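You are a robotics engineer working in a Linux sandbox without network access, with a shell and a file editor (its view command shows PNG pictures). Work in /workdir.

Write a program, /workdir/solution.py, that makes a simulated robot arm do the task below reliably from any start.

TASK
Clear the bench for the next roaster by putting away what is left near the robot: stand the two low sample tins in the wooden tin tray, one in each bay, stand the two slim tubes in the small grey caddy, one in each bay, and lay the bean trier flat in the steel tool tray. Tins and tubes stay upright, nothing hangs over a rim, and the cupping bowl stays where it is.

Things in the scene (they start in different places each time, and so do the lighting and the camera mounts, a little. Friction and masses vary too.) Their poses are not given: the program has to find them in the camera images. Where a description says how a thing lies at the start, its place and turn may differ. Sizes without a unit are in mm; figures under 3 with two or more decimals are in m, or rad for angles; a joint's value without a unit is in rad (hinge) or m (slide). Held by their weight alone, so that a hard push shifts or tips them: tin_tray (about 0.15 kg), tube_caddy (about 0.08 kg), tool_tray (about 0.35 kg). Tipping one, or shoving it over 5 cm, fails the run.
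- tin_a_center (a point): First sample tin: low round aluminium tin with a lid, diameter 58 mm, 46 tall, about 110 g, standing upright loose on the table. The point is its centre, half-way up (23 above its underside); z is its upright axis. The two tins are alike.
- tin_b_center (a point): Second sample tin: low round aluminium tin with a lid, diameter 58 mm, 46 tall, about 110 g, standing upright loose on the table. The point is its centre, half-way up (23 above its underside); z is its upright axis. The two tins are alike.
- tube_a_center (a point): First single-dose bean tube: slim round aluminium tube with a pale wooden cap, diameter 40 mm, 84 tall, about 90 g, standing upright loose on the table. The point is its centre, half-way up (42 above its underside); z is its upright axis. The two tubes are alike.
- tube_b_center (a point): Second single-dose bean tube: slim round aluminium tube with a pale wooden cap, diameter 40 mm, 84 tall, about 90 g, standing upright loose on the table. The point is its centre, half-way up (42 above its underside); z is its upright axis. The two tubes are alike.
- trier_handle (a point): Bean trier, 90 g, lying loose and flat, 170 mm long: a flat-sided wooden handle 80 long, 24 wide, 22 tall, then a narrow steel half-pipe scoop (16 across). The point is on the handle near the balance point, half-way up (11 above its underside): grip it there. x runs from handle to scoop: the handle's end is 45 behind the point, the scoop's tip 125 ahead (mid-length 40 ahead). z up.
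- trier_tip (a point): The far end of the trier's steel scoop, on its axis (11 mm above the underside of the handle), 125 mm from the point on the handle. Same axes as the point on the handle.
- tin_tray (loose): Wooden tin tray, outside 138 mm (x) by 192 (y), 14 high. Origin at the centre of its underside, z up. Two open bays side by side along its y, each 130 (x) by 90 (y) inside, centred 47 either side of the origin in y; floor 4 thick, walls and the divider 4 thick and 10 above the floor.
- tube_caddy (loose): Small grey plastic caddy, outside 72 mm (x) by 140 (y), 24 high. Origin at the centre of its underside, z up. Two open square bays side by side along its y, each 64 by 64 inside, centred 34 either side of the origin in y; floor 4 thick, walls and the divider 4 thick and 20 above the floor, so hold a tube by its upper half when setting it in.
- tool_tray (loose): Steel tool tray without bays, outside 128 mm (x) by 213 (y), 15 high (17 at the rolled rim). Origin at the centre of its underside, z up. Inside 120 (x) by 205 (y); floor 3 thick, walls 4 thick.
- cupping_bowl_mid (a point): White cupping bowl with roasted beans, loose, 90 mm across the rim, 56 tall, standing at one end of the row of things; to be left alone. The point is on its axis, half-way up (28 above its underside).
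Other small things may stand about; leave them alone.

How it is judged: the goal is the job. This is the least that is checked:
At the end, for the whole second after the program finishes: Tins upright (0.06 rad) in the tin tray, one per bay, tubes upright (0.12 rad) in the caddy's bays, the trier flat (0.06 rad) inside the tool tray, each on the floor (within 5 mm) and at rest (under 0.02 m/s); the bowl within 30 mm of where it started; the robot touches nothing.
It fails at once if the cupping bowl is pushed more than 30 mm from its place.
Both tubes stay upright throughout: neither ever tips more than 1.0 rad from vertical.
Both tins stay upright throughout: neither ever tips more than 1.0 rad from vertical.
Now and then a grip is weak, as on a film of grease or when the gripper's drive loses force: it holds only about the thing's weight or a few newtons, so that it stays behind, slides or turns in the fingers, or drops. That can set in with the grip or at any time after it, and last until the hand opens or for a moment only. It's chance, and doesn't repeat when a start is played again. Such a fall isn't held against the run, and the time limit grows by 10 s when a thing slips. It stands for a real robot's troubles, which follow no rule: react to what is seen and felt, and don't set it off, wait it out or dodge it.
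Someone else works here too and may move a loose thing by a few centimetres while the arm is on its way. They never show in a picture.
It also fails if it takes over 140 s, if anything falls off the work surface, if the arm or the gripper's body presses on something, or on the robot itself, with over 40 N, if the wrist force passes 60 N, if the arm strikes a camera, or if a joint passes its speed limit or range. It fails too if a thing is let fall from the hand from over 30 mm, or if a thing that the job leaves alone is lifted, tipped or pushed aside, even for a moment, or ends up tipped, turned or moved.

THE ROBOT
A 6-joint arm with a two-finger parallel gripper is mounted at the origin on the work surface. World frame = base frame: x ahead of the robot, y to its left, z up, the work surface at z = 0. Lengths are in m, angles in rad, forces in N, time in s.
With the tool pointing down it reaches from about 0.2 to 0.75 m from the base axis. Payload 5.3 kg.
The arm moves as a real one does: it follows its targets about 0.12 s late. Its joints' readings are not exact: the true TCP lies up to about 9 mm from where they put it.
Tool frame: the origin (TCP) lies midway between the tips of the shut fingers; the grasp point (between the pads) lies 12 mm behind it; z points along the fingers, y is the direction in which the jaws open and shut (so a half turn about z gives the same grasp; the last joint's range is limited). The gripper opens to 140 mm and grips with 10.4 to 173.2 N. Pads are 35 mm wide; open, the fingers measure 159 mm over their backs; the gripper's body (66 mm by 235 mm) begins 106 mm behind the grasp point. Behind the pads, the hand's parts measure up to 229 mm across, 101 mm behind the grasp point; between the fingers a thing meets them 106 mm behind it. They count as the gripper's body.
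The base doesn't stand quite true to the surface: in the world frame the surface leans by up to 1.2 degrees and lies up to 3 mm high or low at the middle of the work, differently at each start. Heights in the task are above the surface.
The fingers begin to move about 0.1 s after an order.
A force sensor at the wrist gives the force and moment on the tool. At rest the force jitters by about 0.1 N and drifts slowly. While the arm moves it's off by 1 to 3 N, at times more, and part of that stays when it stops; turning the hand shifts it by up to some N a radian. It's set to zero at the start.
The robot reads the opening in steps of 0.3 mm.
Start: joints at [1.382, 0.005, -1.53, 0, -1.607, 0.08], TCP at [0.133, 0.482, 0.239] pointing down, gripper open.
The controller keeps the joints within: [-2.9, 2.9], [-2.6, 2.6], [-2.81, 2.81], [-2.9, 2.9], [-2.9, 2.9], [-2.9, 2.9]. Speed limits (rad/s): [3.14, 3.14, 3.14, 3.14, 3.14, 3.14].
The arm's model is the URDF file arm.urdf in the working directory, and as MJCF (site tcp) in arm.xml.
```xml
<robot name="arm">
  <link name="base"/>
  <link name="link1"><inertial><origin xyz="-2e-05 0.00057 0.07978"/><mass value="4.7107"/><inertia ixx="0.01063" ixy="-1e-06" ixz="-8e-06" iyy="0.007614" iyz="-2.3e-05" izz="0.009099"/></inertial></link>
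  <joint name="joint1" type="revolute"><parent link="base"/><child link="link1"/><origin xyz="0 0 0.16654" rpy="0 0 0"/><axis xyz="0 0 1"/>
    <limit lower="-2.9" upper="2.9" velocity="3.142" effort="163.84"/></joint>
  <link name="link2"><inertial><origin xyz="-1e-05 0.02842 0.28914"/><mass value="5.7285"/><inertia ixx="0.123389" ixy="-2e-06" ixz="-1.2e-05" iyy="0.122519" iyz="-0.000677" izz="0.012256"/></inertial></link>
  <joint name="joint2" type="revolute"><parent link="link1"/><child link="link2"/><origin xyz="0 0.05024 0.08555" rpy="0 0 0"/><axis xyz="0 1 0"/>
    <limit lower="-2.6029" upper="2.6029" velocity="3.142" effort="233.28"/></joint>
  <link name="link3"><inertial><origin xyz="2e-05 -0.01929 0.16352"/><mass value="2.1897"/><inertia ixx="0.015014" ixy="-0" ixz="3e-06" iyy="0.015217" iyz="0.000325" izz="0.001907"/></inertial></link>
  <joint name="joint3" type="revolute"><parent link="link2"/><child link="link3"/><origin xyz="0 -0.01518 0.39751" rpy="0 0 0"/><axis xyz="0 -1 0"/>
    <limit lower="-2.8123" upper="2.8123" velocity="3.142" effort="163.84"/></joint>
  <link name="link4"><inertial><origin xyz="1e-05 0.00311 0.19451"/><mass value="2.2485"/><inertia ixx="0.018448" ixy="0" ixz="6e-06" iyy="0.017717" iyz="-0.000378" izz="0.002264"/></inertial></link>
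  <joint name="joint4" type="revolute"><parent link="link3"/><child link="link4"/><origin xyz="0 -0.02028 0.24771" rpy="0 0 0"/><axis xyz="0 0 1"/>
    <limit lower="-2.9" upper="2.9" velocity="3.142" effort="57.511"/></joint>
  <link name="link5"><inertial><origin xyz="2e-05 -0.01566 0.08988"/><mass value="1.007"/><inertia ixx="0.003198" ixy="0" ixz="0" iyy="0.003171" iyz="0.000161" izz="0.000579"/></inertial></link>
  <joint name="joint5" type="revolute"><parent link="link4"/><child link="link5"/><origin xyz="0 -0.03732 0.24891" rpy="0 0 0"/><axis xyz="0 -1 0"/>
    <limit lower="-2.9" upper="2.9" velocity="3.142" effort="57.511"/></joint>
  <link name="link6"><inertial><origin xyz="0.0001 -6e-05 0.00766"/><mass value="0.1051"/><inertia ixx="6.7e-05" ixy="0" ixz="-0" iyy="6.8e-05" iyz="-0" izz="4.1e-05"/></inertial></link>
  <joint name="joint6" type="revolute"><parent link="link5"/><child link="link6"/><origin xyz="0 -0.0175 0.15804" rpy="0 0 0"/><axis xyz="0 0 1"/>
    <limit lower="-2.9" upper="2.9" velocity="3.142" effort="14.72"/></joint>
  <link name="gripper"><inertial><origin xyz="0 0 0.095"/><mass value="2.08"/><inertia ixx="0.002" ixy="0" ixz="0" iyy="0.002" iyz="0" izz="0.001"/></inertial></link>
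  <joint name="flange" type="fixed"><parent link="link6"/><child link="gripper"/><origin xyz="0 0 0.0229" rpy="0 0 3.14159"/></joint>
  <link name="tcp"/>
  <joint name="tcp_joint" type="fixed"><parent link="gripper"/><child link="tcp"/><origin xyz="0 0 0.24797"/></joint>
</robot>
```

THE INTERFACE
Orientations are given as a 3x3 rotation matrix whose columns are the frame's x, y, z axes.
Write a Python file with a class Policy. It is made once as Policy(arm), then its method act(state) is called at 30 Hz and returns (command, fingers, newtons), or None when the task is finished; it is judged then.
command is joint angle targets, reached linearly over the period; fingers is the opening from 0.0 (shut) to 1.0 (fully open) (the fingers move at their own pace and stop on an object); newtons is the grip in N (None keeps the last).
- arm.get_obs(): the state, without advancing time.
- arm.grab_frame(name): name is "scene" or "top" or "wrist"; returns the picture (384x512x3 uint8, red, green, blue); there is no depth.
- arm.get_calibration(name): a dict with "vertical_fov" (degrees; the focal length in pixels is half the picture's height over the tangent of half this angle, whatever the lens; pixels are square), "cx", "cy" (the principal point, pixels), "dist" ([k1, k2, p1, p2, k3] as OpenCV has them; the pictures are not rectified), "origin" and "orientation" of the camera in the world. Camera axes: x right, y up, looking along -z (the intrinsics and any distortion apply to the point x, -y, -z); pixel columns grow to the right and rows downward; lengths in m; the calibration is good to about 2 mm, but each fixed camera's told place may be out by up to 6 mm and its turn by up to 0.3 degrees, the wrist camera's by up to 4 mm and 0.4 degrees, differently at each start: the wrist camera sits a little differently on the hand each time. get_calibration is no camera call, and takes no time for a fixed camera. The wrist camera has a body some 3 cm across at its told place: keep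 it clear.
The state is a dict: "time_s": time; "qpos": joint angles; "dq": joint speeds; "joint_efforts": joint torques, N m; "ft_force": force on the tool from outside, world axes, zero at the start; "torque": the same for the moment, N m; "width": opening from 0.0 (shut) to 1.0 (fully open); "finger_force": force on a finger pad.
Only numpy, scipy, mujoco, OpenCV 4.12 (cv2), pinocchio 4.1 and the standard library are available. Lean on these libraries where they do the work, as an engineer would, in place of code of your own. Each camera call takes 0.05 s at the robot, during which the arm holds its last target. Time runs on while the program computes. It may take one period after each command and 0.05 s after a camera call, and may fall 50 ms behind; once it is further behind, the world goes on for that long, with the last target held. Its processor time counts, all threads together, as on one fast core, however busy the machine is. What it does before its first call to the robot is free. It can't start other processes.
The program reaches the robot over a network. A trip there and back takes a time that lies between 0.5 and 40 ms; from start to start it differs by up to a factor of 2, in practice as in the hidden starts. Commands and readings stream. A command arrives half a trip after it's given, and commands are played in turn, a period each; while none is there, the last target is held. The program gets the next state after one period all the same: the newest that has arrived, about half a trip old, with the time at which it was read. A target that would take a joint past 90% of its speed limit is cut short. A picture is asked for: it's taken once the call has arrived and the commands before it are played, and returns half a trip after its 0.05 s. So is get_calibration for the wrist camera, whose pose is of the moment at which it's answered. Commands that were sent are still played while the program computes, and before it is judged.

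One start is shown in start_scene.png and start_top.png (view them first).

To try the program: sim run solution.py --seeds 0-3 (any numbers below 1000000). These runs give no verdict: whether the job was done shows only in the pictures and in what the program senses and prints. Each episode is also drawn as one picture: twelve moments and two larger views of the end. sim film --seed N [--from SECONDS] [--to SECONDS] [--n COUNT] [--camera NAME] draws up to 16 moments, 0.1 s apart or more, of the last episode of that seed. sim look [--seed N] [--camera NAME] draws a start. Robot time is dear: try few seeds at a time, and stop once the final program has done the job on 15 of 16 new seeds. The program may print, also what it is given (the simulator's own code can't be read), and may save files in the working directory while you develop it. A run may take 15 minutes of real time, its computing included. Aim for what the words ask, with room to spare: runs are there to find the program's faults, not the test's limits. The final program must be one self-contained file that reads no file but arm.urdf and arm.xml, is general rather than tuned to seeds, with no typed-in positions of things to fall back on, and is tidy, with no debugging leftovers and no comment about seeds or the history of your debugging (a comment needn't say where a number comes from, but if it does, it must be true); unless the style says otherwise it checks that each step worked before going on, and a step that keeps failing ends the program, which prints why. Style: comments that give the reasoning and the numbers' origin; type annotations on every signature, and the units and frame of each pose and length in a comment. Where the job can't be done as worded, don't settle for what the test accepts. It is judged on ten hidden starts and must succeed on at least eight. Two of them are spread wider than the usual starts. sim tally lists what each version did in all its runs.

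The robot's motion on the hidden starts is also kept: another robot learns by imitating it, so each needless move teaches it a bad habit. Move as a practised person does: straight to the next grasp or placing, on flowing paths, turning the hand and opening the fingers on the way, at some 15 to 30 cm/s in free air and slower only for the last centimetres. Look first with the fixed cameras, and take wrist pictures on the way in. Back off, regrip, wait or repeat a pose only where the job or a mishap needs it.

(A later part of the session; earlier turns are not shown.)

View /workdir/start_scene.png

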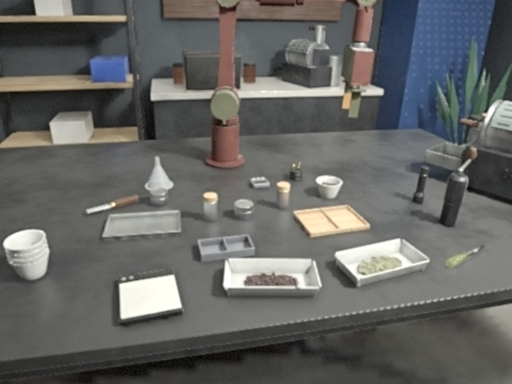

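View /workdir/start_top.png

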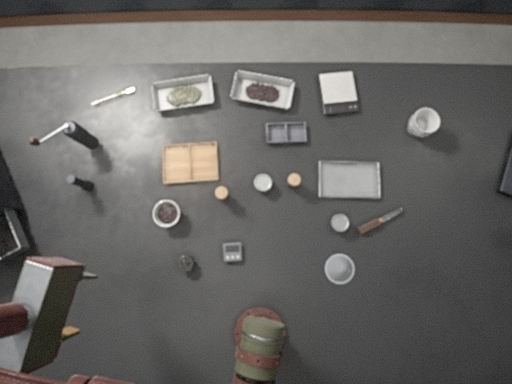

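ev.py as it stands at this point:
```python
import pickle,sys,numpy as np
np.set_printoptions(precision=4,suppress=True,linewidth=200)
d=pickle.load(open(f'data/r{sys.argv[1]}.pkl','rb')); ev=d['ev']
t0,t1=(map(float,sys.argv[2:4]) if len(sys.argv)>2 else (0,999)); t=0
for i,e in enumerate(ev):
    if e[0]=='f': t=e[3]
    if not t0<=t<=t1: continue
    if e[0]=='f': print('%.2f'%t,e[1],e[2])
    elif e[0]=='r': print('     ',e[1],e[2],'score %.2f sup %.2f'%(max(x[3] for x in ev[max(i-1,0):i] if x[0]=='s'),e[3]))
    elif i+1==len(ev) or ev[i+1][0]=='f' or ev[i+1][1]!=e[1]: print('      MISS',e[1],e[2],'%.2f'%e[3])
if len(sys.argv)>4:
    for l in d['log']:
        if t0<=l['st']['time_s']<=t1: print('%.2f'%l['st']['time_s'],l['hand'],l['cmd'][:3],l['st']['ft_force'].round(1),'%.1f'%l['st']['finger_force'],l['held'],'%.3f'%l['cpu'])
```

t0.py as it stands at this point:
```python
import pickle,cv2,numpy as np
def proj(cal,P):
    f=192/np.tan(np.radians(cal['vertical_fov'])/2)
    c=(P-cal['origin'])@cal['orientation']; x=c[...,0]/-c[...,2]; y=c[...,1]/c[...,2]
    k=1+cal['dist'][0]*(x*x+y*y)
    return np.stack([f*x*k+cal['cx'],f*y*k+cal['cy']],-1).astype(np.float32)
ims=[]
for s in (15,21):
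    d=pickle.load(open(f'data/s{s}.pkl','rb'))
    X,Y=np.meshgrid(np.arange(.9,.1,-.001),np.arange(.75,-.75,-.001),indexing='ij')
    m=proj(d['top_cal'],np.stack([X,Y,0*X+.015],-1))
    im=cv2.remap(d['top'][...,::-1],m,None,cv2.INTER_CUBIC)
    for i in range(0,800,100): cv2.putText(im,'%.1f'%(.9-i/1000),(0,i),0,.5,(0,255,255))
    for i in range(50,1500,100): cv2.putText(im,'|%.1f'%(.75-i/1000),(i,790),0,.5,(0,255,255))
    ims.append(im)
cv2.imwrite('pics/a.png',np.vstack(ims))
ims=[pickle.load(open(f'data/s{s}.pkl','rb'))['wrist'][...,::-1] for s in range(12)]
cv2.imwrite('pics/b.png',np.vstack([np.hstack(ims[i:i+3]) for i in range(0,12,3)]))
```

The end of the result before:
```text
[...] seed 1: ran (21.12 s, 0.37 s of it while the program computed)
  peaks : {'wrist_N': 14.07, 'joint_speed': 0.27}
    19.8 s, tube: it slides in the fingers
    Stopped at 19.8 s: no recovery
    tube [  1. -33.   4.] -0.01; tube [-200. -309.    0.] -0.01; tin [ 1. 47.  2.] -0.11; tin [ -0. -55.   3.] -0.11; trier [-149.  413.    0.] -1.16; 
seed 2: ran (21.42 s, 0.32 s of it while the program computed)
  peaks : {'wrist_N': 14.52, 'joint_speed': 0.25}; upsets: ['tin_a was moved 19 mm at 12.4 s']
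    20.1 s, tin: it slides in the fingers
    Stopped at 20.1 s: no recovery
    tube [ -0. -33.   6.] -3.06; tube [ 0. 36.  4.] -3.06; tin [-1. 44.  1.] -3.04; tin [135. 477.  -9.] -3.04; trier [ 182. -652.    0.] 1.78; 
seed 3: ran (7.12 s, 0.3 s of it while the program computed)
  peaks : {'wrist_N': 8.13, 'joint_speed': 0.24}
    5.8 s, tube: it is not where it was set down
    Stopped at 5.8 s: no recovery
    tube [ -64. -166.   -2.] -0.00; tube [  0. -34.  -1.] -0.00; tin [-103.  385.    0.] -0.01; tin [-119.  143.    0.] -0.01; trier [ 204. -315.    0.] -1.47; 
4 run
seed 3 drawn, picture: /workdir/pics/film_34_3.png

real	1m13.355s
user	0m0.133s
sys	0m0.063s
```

```bash
cd /workdir; python ev.py 0; python ev.py 3; python ev.py 1 18 22 x; python ev.py 2 18 22 x
cat > pic.py <<'E'
import pickle,sys,numpy as np,cv2
ims=[]
for a in sys.argv[1:]:
    s,ks=a.split(':'); d=pickle.load(open(f'data/r{s}.pkl','rb'))
    fr=[e for e in d['ev'] if e[0]=='f']
    t0,t1=map(float,ks.split('-'))
    for e in fr:
        if t0<=e[3]<=t1:
            im=d['rec'][e[2]][2][...,::-1].copy(); cv2.putText(im,'%s %.2f'%(s,e[3]),(5,375),0,.7,(0,255,255),2); ims.append(im)
ims+=[ims[0]*0]*(-len(ims)%4)
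cv2.imwrite('pics/a.png',np.vstack([np.hstack(ims[i:i+4]) for i in range(0,len(ims),4)]))
E
python pic.py 3:1-7 1:18.5-22 2:18.5-22 0:22-31
```

View /workdir/pics/a.png

```text
0.00 wrist 1
0.00 top 2
0.00 top 3
      tin tray [0.6641 0.0272 0.     3.001 ] score 0.91 sup 0.66
      tube [ 0.429  -0.1696  0.     -0.    ] score 0.96 sup 1.00
      tube [ 0.4989  0.2211  0.     -0.    ] score 0.96 sup 0.97
      tool tray [ 0.6462 -0.2849  0.      0.0595] score 0.88 sup 0.46
      tin [ 0.3472 -0.246   0.     -0.    ] score 0.98 sup 1.00
      tin [ 0.4941  0.0933  0.     -0.    ] score 0.97 sup 1.00
      caddy [ 0.6411  0.3236 -0.      3.0343] score 0.72 sup 0.65
      bowl [ 0.4107  0.3691 -0.      0.    ] score 0.79 sup 0.79
      trier [ 0.5059 -0.3698 -0.      3.641 ] score 0.75 sup 0.84
3.32 wrist 5
      tin [ 0.3469 -0.2508  0.0054 -0.    ] score 0.99 sup 1.00
3.73 wrist 7
      tin [ 0.3467 -0.2524  0.0031  0.    ] score 0.98 sup 1.00
      tube [ 0.4266 -0.1745  0.0039 -0.    ] score 0.97 sup 1.00
5.12 wrist 9
      tin [ 0.3432 -0.2502  0.0208 -0.    ] score 0.71 sup 1.00
6.51 wrist 11
      tin [ 0.5748 -0.0841  0.1027  0.    ] score 0.54 sup 0.84
      tin tray [ 0.6605  0.0212 -0.0001  3.026 ] score 0.99 sup 1.00
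6.92 wrist 13
      tin [ 0.6425 -0.0353  0.0722  0.    ] score 0.80 sup 0.84
      tin tray [0.6617 0.02   0.0082 3.0292] score 1.03 sup 0.95
8.18 wrist 15
      tin [ 0.6567 -0.0276  0.0112  0.    ] score 0.91 sup 0.95
9.08 wrist 17
      MISS tube [ 0.4646 -0.1365  0.0046  0.    ] -0.01
9.47 wrist 19
      tube [ 0.427  -0.1728  0.0047 -0.    ] score 0.87 sup 0.94
10.85 wrist 21
      tube [ 0.4227 -0.1723  0.0196  0.    ] score 0.39 sup 1.00
12.43 wrist 23
      tube [ 0.5832  0.1678  0.0719 -0.    ] score 0.32 sup 1.00
      MISS caddy [0.6336 0.2636 0.0088 3.0343] 0.33
12.86 wrist 25
      tube [0.6266 0.2575 0.0746 0.    ] score 0.35 sup 0.88
      caddy [0.6436 0.3237 0.0127 3.024 ] score 0.92 sup 1.00
14.34 wrist 27
      tube [0.6401 0.291  0.0141 0.    ] score 0.84 sup 0.78
14.72 wrist 29
      MISS tube [0.5329 0.2511 0.01   0.    ] 0.22
15.11 wrist 31
      tube [0.4959 0.2182 0.0099 0.    ] score 0.84 sup 0.88
      MISS tin [0.5041 0.1213 0.0083 0.    ] 0.39
16.53 wrist 33
      tube [0.4921 0.2157 0.0239 0.    ] score 0.37 sup 0.93
17.12 wrist 35
      tube [ 0.5589  0.2703  0.1184 -0.    ] score 0.33 sup 0.88
      caddy [0.6437 0.3242 0.0132 3.0208] score 0.80 sup 0.94
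17.67 wrist 37
      tube [ 0.6391  0.3433  0.0914 -0.    ] score 0.37 sup 0.88
      caddy [0.6435 0.3241 0.0128 3.0239] score 0.80 sup 1.00
      MISS tube [0.6601 0.321  0.0158 0.    ] 0.25
19.15 wrist 39
      tube [ 0.6515  0.3634  0.0173 -0.    ] score 0.80 sup 0.50
20.21 wrist 41
      MISS tin [0.5041 0.1133 0.0084 0.    ] 0.58
20.59 wrist 43
      tin [0.4931 0.0909 0.007  0.    ] score 0.97 sup 1.00
21.91 wrist 45
      tin [0.4898 0.0896 0.0238 0.    ] score 0.74 sup 1.00
22.26 wrist 47
      tin [0.5502 0.0828 0.0644 0.    ] score 0.60 sup 0.81
      tin tray [0.6648 0.0243 0.0085 3.0586] score 0.94 sup 0.53
22.68 wrist 49
      tin [ 0.6426  0.0709  0.0591 -0.    ] score 0.81 sup 0.84
      tin tray [0.6658 0.0297 0.0092 3.0633] score 0.89 sup 0.56
      MISS tin [ 0.6667 -0.0056  0.0119  0.    ] 0.13
24.17 wrist 51
      tin [0.6705 0.0781 0.0109 0.    ] score 0.94 sup 0.95
25.78 wrist 53
      MISS trier [ 0.5409 -0.3198  0.0031  3.7457] 0.11
26.17 wrist 55
      trier [ 0.5077 -0.3737  0.0031  3.6507] score 0.81 sup 0.81
27.39 wrist 57
28.01 wrist 59
      tool tray [ 0.6491 -0.2932  0.005   0.0659] score 1.09 sup 0.55
28.39 wrist 61
      tool tray [ 0.6472 -0.2866  0.0049  0.0641] score 0.90 sup 0.51
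29.65 wrist 63
      trier [ 0.6454 -0.2507  0.0084  4.7827] score 0.81 sup 0.81
0.00 wrist 1
0.00 top 2
0.00 top 3
      tin tray [ 0.5673 -0.3813  0.      0.0105] score 0.91 sup 0.71
      tube [ 0.4953  0.1417  0.     -0.    ] score 0.96 sup 1.00
      tube [ 0.4195  0.2321  0.     -0.    ] score 0.95 sup 1.00
      tool tray [ 0.6587  0.0192 -0.      3.0908] score 0.82 sup 0.59
      tin [ 0.4599  0.0026  0.     -0.    ] score 0.97 sup 1.00
      tin [ 0.4473 -0.24    0.     -0.    ] score 0.96 sup 1.00
      caddy [ 0.5511  0.3124 -0.     -0.0064] score 0.77 sup 0.97
      bowl [ 0.3021 -0.4359  0.      0.    ] score 0.85 sup 0.77
      trier [ 0.4712  0.3443 -0.      1.6224] score 0.60 sup 0.78
1.89 wrist 5
      tube [ 0.4217  0.2383  0.0058 -0.    ] score 0.77 sup 0.88
2.27 wrist 7
      tube [ 0.4225  0.2366  0.0053 -0.    ] score 0.96 sup 0.97
      tube [0.4951 0.1525 0.0055 0.    ] score 0.65 sup 0.75
3.62 wrist 9
      tube [0.419  0.2352 0.022  0.    ] score 0.41 sup 1.00
4.18 wrist 11
      tube [ 0.5202  0.2663  0.0606 -0.    ] score 0.27 sup 0.44
      caddy [0.5586 0.3187 0.0071 0.0029] score 0.95 sup 0.87
      MISS tube [0.4871 0.1925 0.0059 0.    ] 0.02
5.77 wrist 13
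      tube [0.5554 0.2879 0.0103 0.    ] score 0.87 sup 0.31
18.03 wrist 39
      tube [0.4439 0.0061 0.0044 0.    ] score 0.96 sup 1.00
18.38 wrist 41
      tube [ 0.4443  0.007   0.0053 -0.    ] score 0.97 sup 0.97
19.77 wrist 43
      tube [0.4409 0.0068 0.0045 0.    ] score 0.57 sup 1.00
18.00 [ 0.4695 -0.1178  0.1324  1.0923 -0.001   0.0688] [ 0.4566 -0.079   0.1308] [-0.7 -0.3  0.4] 0.0 None 0.000
18.03 [ 0.4675 -0.109   0.1326  1.0923 -0.0011  0.0685] [ 0.4548 -0.0702  0.1307] [-0.2  1.1 -0.1] 0.0 None 0.046
18.12 [ 0.4629 -0.0892  0.1328  1.0928 -0.0014  0.0682] [ 0.4532 -0.0614  0.1305] [-0.6  4.   0.6] 0.0 None 0.000
18.15 [ 0.4617 -0.084   0.1328  1.0936 -0.0013  0.0682] [ 0.4518 -0.0525  0.1302] [ 0.2 -1.1  0.1] 0.0 None 0.000
18.18 [ 0.4605 -0.0781  0.1327  1.0931 -0.0014  0.0678] [ 0.4506 -0.0436  0.1298] [ 0.4 -2.   0.8] 0.0 None 0.000
18.22 [ 0.4592 -0.0712  0.1325  1.0923 -0.0015  0.0678] [ 0.4494 -0.0347  0.1291] [ 0.5 -2.1  1.2] 0.0 None 0.001
18.25 [ 0.4579 -0.0634  0.1323  1.092  -0.0016  0.0678] [ 0.4482 -0.0259  0.128 ] [ 0.  -1.2  1.6] 0.0 None 0.000
18.28 [ 0.4565 -0.0551  0.132   1.0918 -0.0017  0.0675] [ 0.447  -0.0172  0.1263] [-0.1  0.4  0.7] 0.0 None 0.000
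18.32 [ 0.455  -0.0466  0.1316  1.0918 -0.0015  0.0672] [ 0.4459 -0.009   0.1236] [ 1.4  0.7 -0.3] 0.0 None 0.000
18.35 [ 0.4533 -0.0378  0.1309  1.0919 -0.0011  0.0672] [ 0.445  -0.0021  0.1195] [0.6 0.4 1.3] 0.0 None 0.001
18.38 [ 0.4513 -0.0291  0.1298  1.092  -0.0003  0.0668] [0.4445 0.0028 0.1143] [ 0.9 -0.4  1.6] 0.0 None 0.044
18.47 [ 0.4462 -0.0109  0.1248  1.0928  0.0025  0.0665] [0.4442 0.0056 0.108 ] [-1.6  3.8 -0.1] 0.0 None 0.001
18.50 [ 0.4455 -0.0066  0.1228  1.0936  0.0027  0.0662] [0.4442 0.0067 0.1011] [-2.   0.5  2.8] 0.0 None 0.000
18.53 [ 0.4454 -0.0026  0.12    1.0935  0.0022  0.0662] [0.4443 0.007  0.0945] [-1.5  0.4  4.1] 0.0 None 0.000
18.57 [0.4455 0.0007 0.1161 1.0932 0.001  0.0662] [0.4443 0.007  0.0881] [-1.8  0.4  2.3] 0.0 None 0.001
18.60 [ 0.4457  0.0032  0.1116  1.0933 -0.0004  0.0662] [0.4443 0.007  0.0821] [-1.7  1.4  1.4] 0.0 None 0.000
18.63 [ 0.4458  0.0049  0.1065  1.0934 -0.0015  0.0662] [0.4443 0.007  0.0766] [-0.6  0.8  0.9] 0.0 None 0.000
18.67 [ 0.4458  0.0058  0.1008  1.0934 -0.002   0.0659] [0.4443 0.007  0.0715] [ 0.1 -0.   0.7] 0.0 None 0.000
18.70 [ 0.4458  0.0063  0.095   1.0933 -0.0023  0.0659] [0.4443 0.007  0.0669] [-0.3 -0.9  0.5] 0.0 None 0.001
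18.73 [ 0.4458  0.0066  0.0893  1.0932 -0.0024  0.0659] [0.4443 0.007  0.0628] [-1.3 -1.4  0.4] 0.0 None 0.001
18.77 [ 0.4457  0.0067  0.0838  1.093  -0.0024  0.0659] [0.4443 0.007  0.0592] [-1.2  0.6 -0.1] 0.0 None 0.000
18.80 [ 0.4457  0.0068  0.0787  1.0929 -0.0024  0.0659] [0.4443 0.007  0.056 ] [-0.3  0.2 -0.2] 0.0 None 0.000
18.83 [ 0.4457  0.0068  0.074   1.0928 -0.0024  0.0659] [0.4443 0.007  0.0533] [-1.   0.2  0.2] 0.0 None 0.000
18.87 [ 0.4457  0.0068  0.0696  1.0927 -0.0025  0.0659] [0.4443 0.007  0.0511] [-0.6 -0.3  1.1] 0.0 None 0.000
18.90 [ 0.4458  0.0068  0.0655  1.0927 -0.0024  0.0659] [0.4443 0.007  0.0496] [-0.4 -1.1  0.4] 0.0 None 0.000
18.93 [ 0.4457  0.0068  0.0618  1.0927 -0.0022  0.0659] [0.4443 0.007  0.0486] [ 0.  -0.9 -0.1] 0.0 None 0.000
18.97 [ 0.4456  0.0068  0.0585  1.0927 -0.0019  0.0659] [0.4443 0.007  0.0482] [-0.6  0.1 -1.2] 0.0 None 0.001
19.00 [ 0.4454  0.0067  0.0557  1.0927 -0.0015  0.0659] [0.4443 0.007  0.0481] [-0.8  0.1 -1.6] 0.0 None 0.001
19.03 [ 0.4452  0.0067  0.0535  1.0927 -0.0012  0.0659] [0.4443 0.007  0.0481] [-1.  -0.1 -0.9] 0.0 None 0.000
19.07 [ 0.445   0.0067  0.0519  1.0927 -0.0008  0.0659] [0.4443 0.007  0.0481] [-0.9 -0.8 -1.5] 0.0 None 0.000
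19.10 [ 0.4448  0.0067  0.0508  1.0927 -0.0005  0.0659] [0.4443 0.007  0.0481] [-0.5 -0.2 -1. ] 0.0 None 0.000
19.13 [ 0.4448  0.0067  0.0501  1.0927 -0.0003  0.0659] [0.4443 0.007  0.0481] [-0.6 -0.9 -0.7] 0.0 None 0.001
19.17 [ 0.4447  0.0067  0.0496  1.0927 -0.0002  0.0659] [0.4443 0.007  0.0481] [-0.8 -0.8 -0.1] 0.0 None 0.001
19.20 [ 0.4447  0.0067  0.0493  1.0928 -0.0001  0.0659] [0.4443 0.007  0.0481] [-0.6 -0.4  0. ] 0.0 None 0.000
19.23 [0.4447 0.0067 0.0491 1.0927 0.     0.0659] [0.4443 0.007  0.0481] [-0.1 -0.5 -0. ] 0.0 None 0.000
19.27 [0.4447 0.0067 0.049  1.0928 0.0001 0.0659] [0.4443 0.007  0.0481] [-0.2 -0.5 -0. ] 0.0 None 0.000
19.30 [0.4446 0.0067 0.0488 1.0927 0.0002 0.0626] [0.4443 0.007  0.0481] [-0.3 -0.4 -0.2] 0.0 None 0.000
19.33 [0.4446 0.0067 0.0487 1.0927 0.0002 0.056 ] [0.4443 0.007  0.0481] [-0.4 -0.4  0.1] 0.0 None 0.001
19.37 [0.4446 0.0067 0.0486 1.0927 0.0003 0.0474] [0.4443 0.007  0.0481] [-0.2 -0.5 -0. ] 0.0 None 0.000
19.40 [0.4445 0.0067 0.0485 1.0927 0.0004 0.0395] [0.4443 0.007  0.0483] [-0.5 -0.3  2.4] 29.3 tube 0.005
19.43 [0.4445 0.0066 0.0485 1.0927 0.0004 0.0395] [0.4443 0.007  0.0491] [-0.5 -0.2  2.5] 25.0 tube 0.000
19.47 [0.4445 0.0066 0.0485 1.0927 0.0004 0.0395] [0.4443 0.007  0.0506] [-0.5 -0.3  2.6] 25.0 tube 0.001
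19.50 [0.4445 0.0066 0.0485 1.0927 0.0004 0.0395] [0.4443 0.007  0.0531] [-0.6 -0.2  2.6] 25.0 tube 0.000
19.53 [0.4445 0.0067 0.0485 1.0927 0.0004 0.0395] [0.4443 0.007  0.0566] [-0.4 -0.2  2.6] 25.0 tube 0.001
19.57 [0.4445 0.0066 0.0485 1.0927 0.0004 0.0395] [0.4443 0.007  0.0611] [-0.5 -0.3  2.6] 25.0 tube 0.000
19.60 [0.4445 0.0066 0.0485 1.0928 0.0005 0.0395] [0.4443 0.007  0.0666] [ 1.8 -0.2 -0.4] 13.9 tube 0.000
19.63 [0.4435 0.0065 0.0489 1.0927 0.0019 0.0398] [0.4443 0.007  0.0731] [ 0.4 -0.6 -3.5] 6.2 tube 0.001
19.67 [0.442  0.0064 0.0508 1.0927 0.0041 0.0398] [0.4443 0.007  0.0806] [-2.7 -0.8 -3.6] 5.0 tube 0.002
19.70 [0.441  0.0063 0.0544 1.0927 0.0056 0.0398] [0.4443 0.0071 0.0888] [-2.6 -1.6 -2.9] 4.8 tube 0.000
19.73 [0.4408 0.0063 0.0595 1.0927 0.0062 0.0398] [0.4447 0.0077 0.0975] [-1.2 -1.1 -2.7] 4.7 tube 0.000
19.77 [0.441  0.0063 0.0657 1.0927 0.0062 0.0398] [0.4447 0.0077 0.0975] [ 0.6 -1.5 -2.2] 4.7 tube 0.034
18.33 wrist 41
      tin [ 0.4097 -0.1871  0.002   0.    ] score 1.04 sup 0.97
18.72 wrist 43
      tin [ 0.409  -0.1879  0.0002  0.    ] score 0.98 sup 1.00
20.07 wrist 45
      tin [ 0.4052 -0.1866 -0.0003  0.    ] score 1.09 sup 1.00
18.00 [ 0.566  -0.0972  0.1378  0.8685  0.0026  0.0645] [ 0.5338 -0.1185  0.1346] [-0.9 -1.   0.6] 0.0 None 0.001
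18.03 [ 0.5587 -0.1014  0.1378  0.8498  0.0027  0.0652] [ 0.5264 -0.1227  0.1342] [-1.3 -2.5  2. ] 0.0 None 0.000
18.07 [ 0.5513 -0.1057  0.1377  0.8311  0.0027  0.0662] [ 0.5191 -0.1269  0.1336] [ 0.4 -0.2  1.4] 0.0 None 0.000
18.10 [ 0.544  -0.1099  0.1374  0.8124  0.0027  0.0672] [ 0.5117 -0.131   0.1329] [ 0.2  0.8 -0.8] 0.0 None 0.000
18.13 [ 0.5366 -0.1141  0.1372  0.7936  0.0027  0.0678] [ 0.5043 -0.1352  0.1321] [0.1 0.6 0.4] 0.0 None 0.000
18.17 [ 0.5293 -0.1184  0.1368  0.7749  0.0027  0.0688] [ 0.497  -0.1394  0.1311] [ 1.2 -1.7  0.3] 0.0 None 0.000
18.20 [ 0.522  -0.1226  0.1362  0.7563  0.0027  0.0698] [ 0.4897 -0.1435  0.13  ] [ 1.  -2.1  0.4] 0.0 None 0.001
18.23 [ 0.5146 -0.1268  0.1356  0.7376  0.0026  0.0708] [ 0.4824 -0.1476  0.1286] [ 1.6 -1.1 -0.1] 0.0 None 0.000
18.27 [ 0.5073 -0.131   0.1348  0.719   0.0026  0.0715] [ 0.4751 -0.1517  0.1271] [ 0.2 -0.4  0.3] 0.0 None 0.000
18.30 [ 0.5    -0.1352  0.1339  0.7004  0.0026  0.0724] [ 0.4679 -0.1558  0.1252] [-0.1  0.1  1.4] 0.0 None 0.000
18.33 [ 0.4927 -0.1394  0.1328  0.6818  0.0026  0.0734] [ 0.4606 -0.1599  0.1237] [ 0.9 -1.1 -0. ] 0.0 None 0.042
18.42 [ 0.4761 -0.1486  0.1297  0.6406  0.0032  0.0757] [ 0.4533 -0.1639  0.1223] [-4.4 -2.1 -0.6] 0.0 None 0.000
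18.45 [ 0.4718 -0.1511  0.1288  0.6298  0.003   0.0761] [ 0.446  -0.1678  0.1208] [0.9 1.8 0.2] 0.0 None 0.000
18.48 [ 0.4673 -0.1539  0.1278  0.6173  0.0025  0.0764] [ 0.4388 -0.1717  0.1189] [ 2.8  1.5 -0.7] 0.0 None 0.000
18.52 [ 0.4619 -0.1571  0.1266  0.6025  0.0022  0.0771] [ 0.4319 -0.1753  0.1159] [ 2.9  2.6 -2.4] 0.0 None 0.000
18.55 [ 0.4556 -0.1606  0.1253  0.5863  0.0023  0.078 ] [ 0.4256 -0.1787  0.1115] [ 0.7  1.5 -1.8] 0.0 None 0.001
18.58 [ 0.4489 -0.1643  0.1237  0.569   0.0024  0.0787] [ 0.4202 -0.1815  0.1057] [0.2 0.8 0.4] 0.0 None 0.000
18.62 [ 0.4422 -0.168   0.1216  0.5516  0.0023  0.0797] [ 0.416  -0.1838  0.0989] [-1.8 -1.3  1.6] 0.0 None 0.000
18.65 [ 0.4357 -0.1716  0.1186  0.5347  0.0021  0.0803] [ 0.413  -0.1854  0.0915] [-1.1 -0.9  2.4] 0.0 None 0.000
18.68 [ 0.4298 -0.1749  0.1145  0.5192  0.0019  0.0813] [ 0.4112 -0.1863  0.0839] [-0.6 -1.   3.2] 0.0 None 0.000
18.72 [ 0.4246 -0.1777  0.1094  0.5057  0.0018  0.082 ] [ 0.41   -0.187   0.0765] [-1.2 -0.7  2.1] 0.0 None 0.045
18.80 [ 0.4155 -0.1821  0.0944  0.4833  0.0028  0.0833] [ 0.4094 -0.1874  0.0694] [-2.  -0.7 -2.3] 0.0 None 0.000
18.83 [ 0.4136 -0.1831  0.09    0.4789  0.003   0.0836] [ 0.4091 -0.1877  0.0627] [-0.5 -0.1 -0.6] 0.0 None 0.000
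18.87 [ 0.4129 -0.1841  0.0856  0.4755  0.0015  0.0836] [ 0.409  -0.1879  0.0564] [-0.1 -1.2 -0.5] 0.0 None 0.000
18.90 [ 0.4125 -0.1849  0.0811  0.4731 -0.0006  0.084 ] [ 0.409  -0.1879  0.0506] [-0.9 -1.   0.9] 0.0 None 0.000
18.93 [ 0.4124 -0.1856  0.076   0.4715 -0.0023  0.084 ] [ 0.409  -0.1879  0.0452] [-0.8 -0.1  1. ] 0.0 None 0.001
18.97 [ 0.4123 -0.1861  0.0704  0.4705 -0.0033  0.084 ] [ 0.409  -0.1879  0.0403] [-0.7 -0.1 -0.6] 0.0 None 0.000
19.00 [ 0.4121 -0.1863  0.0647  0.4698 -0.0038  0.084 ] [ 0.409  -0.1879  0.0359] [-0.2 -0.1 -2. ] 0.0 None 0.001
19.03 [ 0.412  -0.1865  0.0591  0.4694 -0.004   0.084 ] [ 0.409  -0.1879  0.0319] [-1.5 -0.4 -1.9] 0.0 None 0.000
19.07 [ 0.4119 -0.1866  0.0538  0.4692 -0.0041  0.084 ] [ 0.409  -0.1879  0.0284] [-2.2 -1.  -1.6] 0.0 None 0.000
19.10 [ 0.4119 -0.1866  0.0488  0.4691 -0.0041  0.084 ] [ 0.409  -0.1879  0.0254] [ 0.1 -1.4 -1.2] 0.0 None 0.002
19.13 [ 0.4119 -0.1867  0.0443  0.469  -0.0042  0.084 ] [ 0.409  -0.1879  0.0229] [ 0.1 -1.5 -0.4] 0.0 None 0.001
19.17 [ 0.412  -0.1868  0.0399  0.4688 -0.0043  0.084 ] [ 0.409  -0.1879  0.0208] [-0.9 -0.1  0.2] 0.0 None 0.002
19.20 [ 0.412  -0.1869  0.0358  0.4685 -0.0042  0.084 ] [ 0.409  -0.1879  0.0195] [-1.3 -1.4 -0.6] 0.0 None 0.000
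19.23 [ 0.4117 -0.187   0.0321  0.4681 -0.0039  0.084 ] [ 0.409  -0.1879  0.0187] [-0.6 -1.6 -0.5] 0.0 None 0.000
19.27 [ 0.4114 -0.1871  0.0288  0.4677 -0.0034  0.084 ] [ 0.409  -0.1879  0.0184] [-0.6 -1.8 -0.9] 0.0 None 0.001
19.30 [ 0.411  -0.1872  0.026   0.4672 -0.0028  0.084 ] [ 0.409  -0.1879  0.0184] [-0.4 -1.  -1. ] 0.0 None 0.001
19.33 [ 0.4107 -0.1873  0.0239  0.4667 -0.0023  0.084 ] [ 0.409  -0.1879  0.0184] [-0.8 -0.8 -1.2] 0.0 None 0.000
19.37 [ 0.4103 -0.1874  0.0223  0.4663 -0.0017  0.084 ] [ 0.409  -0.1879  0.0184] [-0.6 -0.4 -1.1] 0.0 None 0.000
19.40 [ 0.4101 -0.1875  0.0212  0.4659 -0.0013  0.084 ] [ 0.409  -0.1879  0.0184] [-0.8 -0.6 -1. ] 0.0 None 0.000
19.43 [ 0.4099 -0.1876  0.0205  0.4655 -0.001   0.084 ] [ 0.409  -0.1879  0.0184] [-0.8 -0.5 -1.1] 0.0 None 0.000
19.47 [ 0.4097 -0.1877  0.0201  0.4652 -0.0008  0.084 ] [ 0.409  -0.1879  0.0184] [-0.4 -0.6 -0.2] 0.0 None 0.000
19.50 [ 0.4096 -0.1878  0.0198  0.4648 -0.0007  0.084 ] [ 0.409  -0.1879  0.0184] [-0.2 -0.8 -0.5] 0.0 None 0.000
19.53 [ 0.4095 -0.1879  0.0195  0.4646 -0.0005  0.084 ] [ 0.409  -0.1879  0.0184] [-0.4 -0.7 -0.3] 0.0 None 0.000
19.57 [ 0.4094 -0.188   0.0193  0.4644 -0.0004  0.084 ] [ 0.409  -0.1879  0.0184] [-0.6 -0.7 -0.3] 0.0 None 0.000
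19.60 [ 0.4093 -0.1881  0.0191  0.4642 -0.0002  0.0807] [ 0.409  -0.1879  0.0184] [-0.8 -0.8 -0.2] 0.0 None 0.000
19.63 [ 0.4092 -0.1881  0.019   0.464  -0.0001  0.0738] [ 0.409  -0.1879  0.0184] [-0.6 -0.9 -0.2] 0.0 None 0.000
19.67 [ 0.4092 -0.1881  0.0189  0.4639 -0.      0.0655] [ 0.409  -0.1879  0.0184] [-0.6 -0.8  0. ] 0.0 None 0.000
19.70 [ 0.4091 -0.1881  0.0188  0.4639  0.0001  0.0576] [ 0.409  -0.1879  0.0186] [-0.3 -1.7  3. ] 29.2 tin 0.003
19.73 [ 0.4091 -0.1882  0.0188  0.4638  0.0001  0.0576] [ 0.409  -0.1879  0.0194] [-0.5 -0.3  2.6] 25.0 tin 0.000
19.77 [ 0.4091 -0.1882  0.0188  0.4638  0.      0.0576] [ 0.409  -0.1879  0.0209] [-0.4 -0.2  2.7] 25.0 tin 0.001
19.80 [ 0.4091 -0.1882  0.0188  0.4637  0.      0.0576] [ 0.409  -0.1879  0.0234] [-0.5 -0.2  2.7] 25.0 tin 0.000
19.83 [ 0.4091 -0.1882  0.0188  0.4637  0.      0.0576] [ 0.409  -0.1879  0.0269] [-0.6 -0.2  2.6] 25.0 tin 0.000
19.87 [ 0.4091 -0.1882  0.0188  0.4637  0.      0.0576] [ 0.409  -0.1879  0.0314] [-0.6 -0.1  2.6] 25.0 tin 0.000
19.90 [ 0.409  -0.1882  0.0188  0.4637  0.0001  0.0576] [ 0.409  -0.1879  0.0369] [ 1.  -1.3 -0.7] 13.9 tin 0.000
19.93 [ 0.4079 -0.1878  0.0191  0.4637  0.002   0.0576] [ 0.409  -0.1879  0.0434] [ 0.1 -0.9 -4.3] 4.5 tin 0.000
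19.97 [ 0.4063 -0.1872  0.021   0.4636  0.0048  0.0576] [ 0.4091 -0.1874  0.0507] [-1.7 -0.5 -5.1] 3.1 tin 0.000
20.00 [ 0.4053 -0.1869  0.0246  0.4636  0.0067  0.058 ] [ 0.4098 -0.1854  0.0582] [-2.5 -2.1 -3.1] 2.8 tin 0.000
20.03 [ 0.405  -0.1868  0.0296  0.4636  0.0074  0.0576] [ 0.4112 -0.1816  0.0651] [-1.8 -0.6 -1.3] 2.7 tin 0.001
20.07 [ 0.4052 -0.1869  0.0357  0.4636  0.0074  0.0576] [ 0.4112 -0.1816  0.0651] [-0.8 -0.6 -1.1] 2.7 tin 0.036
```

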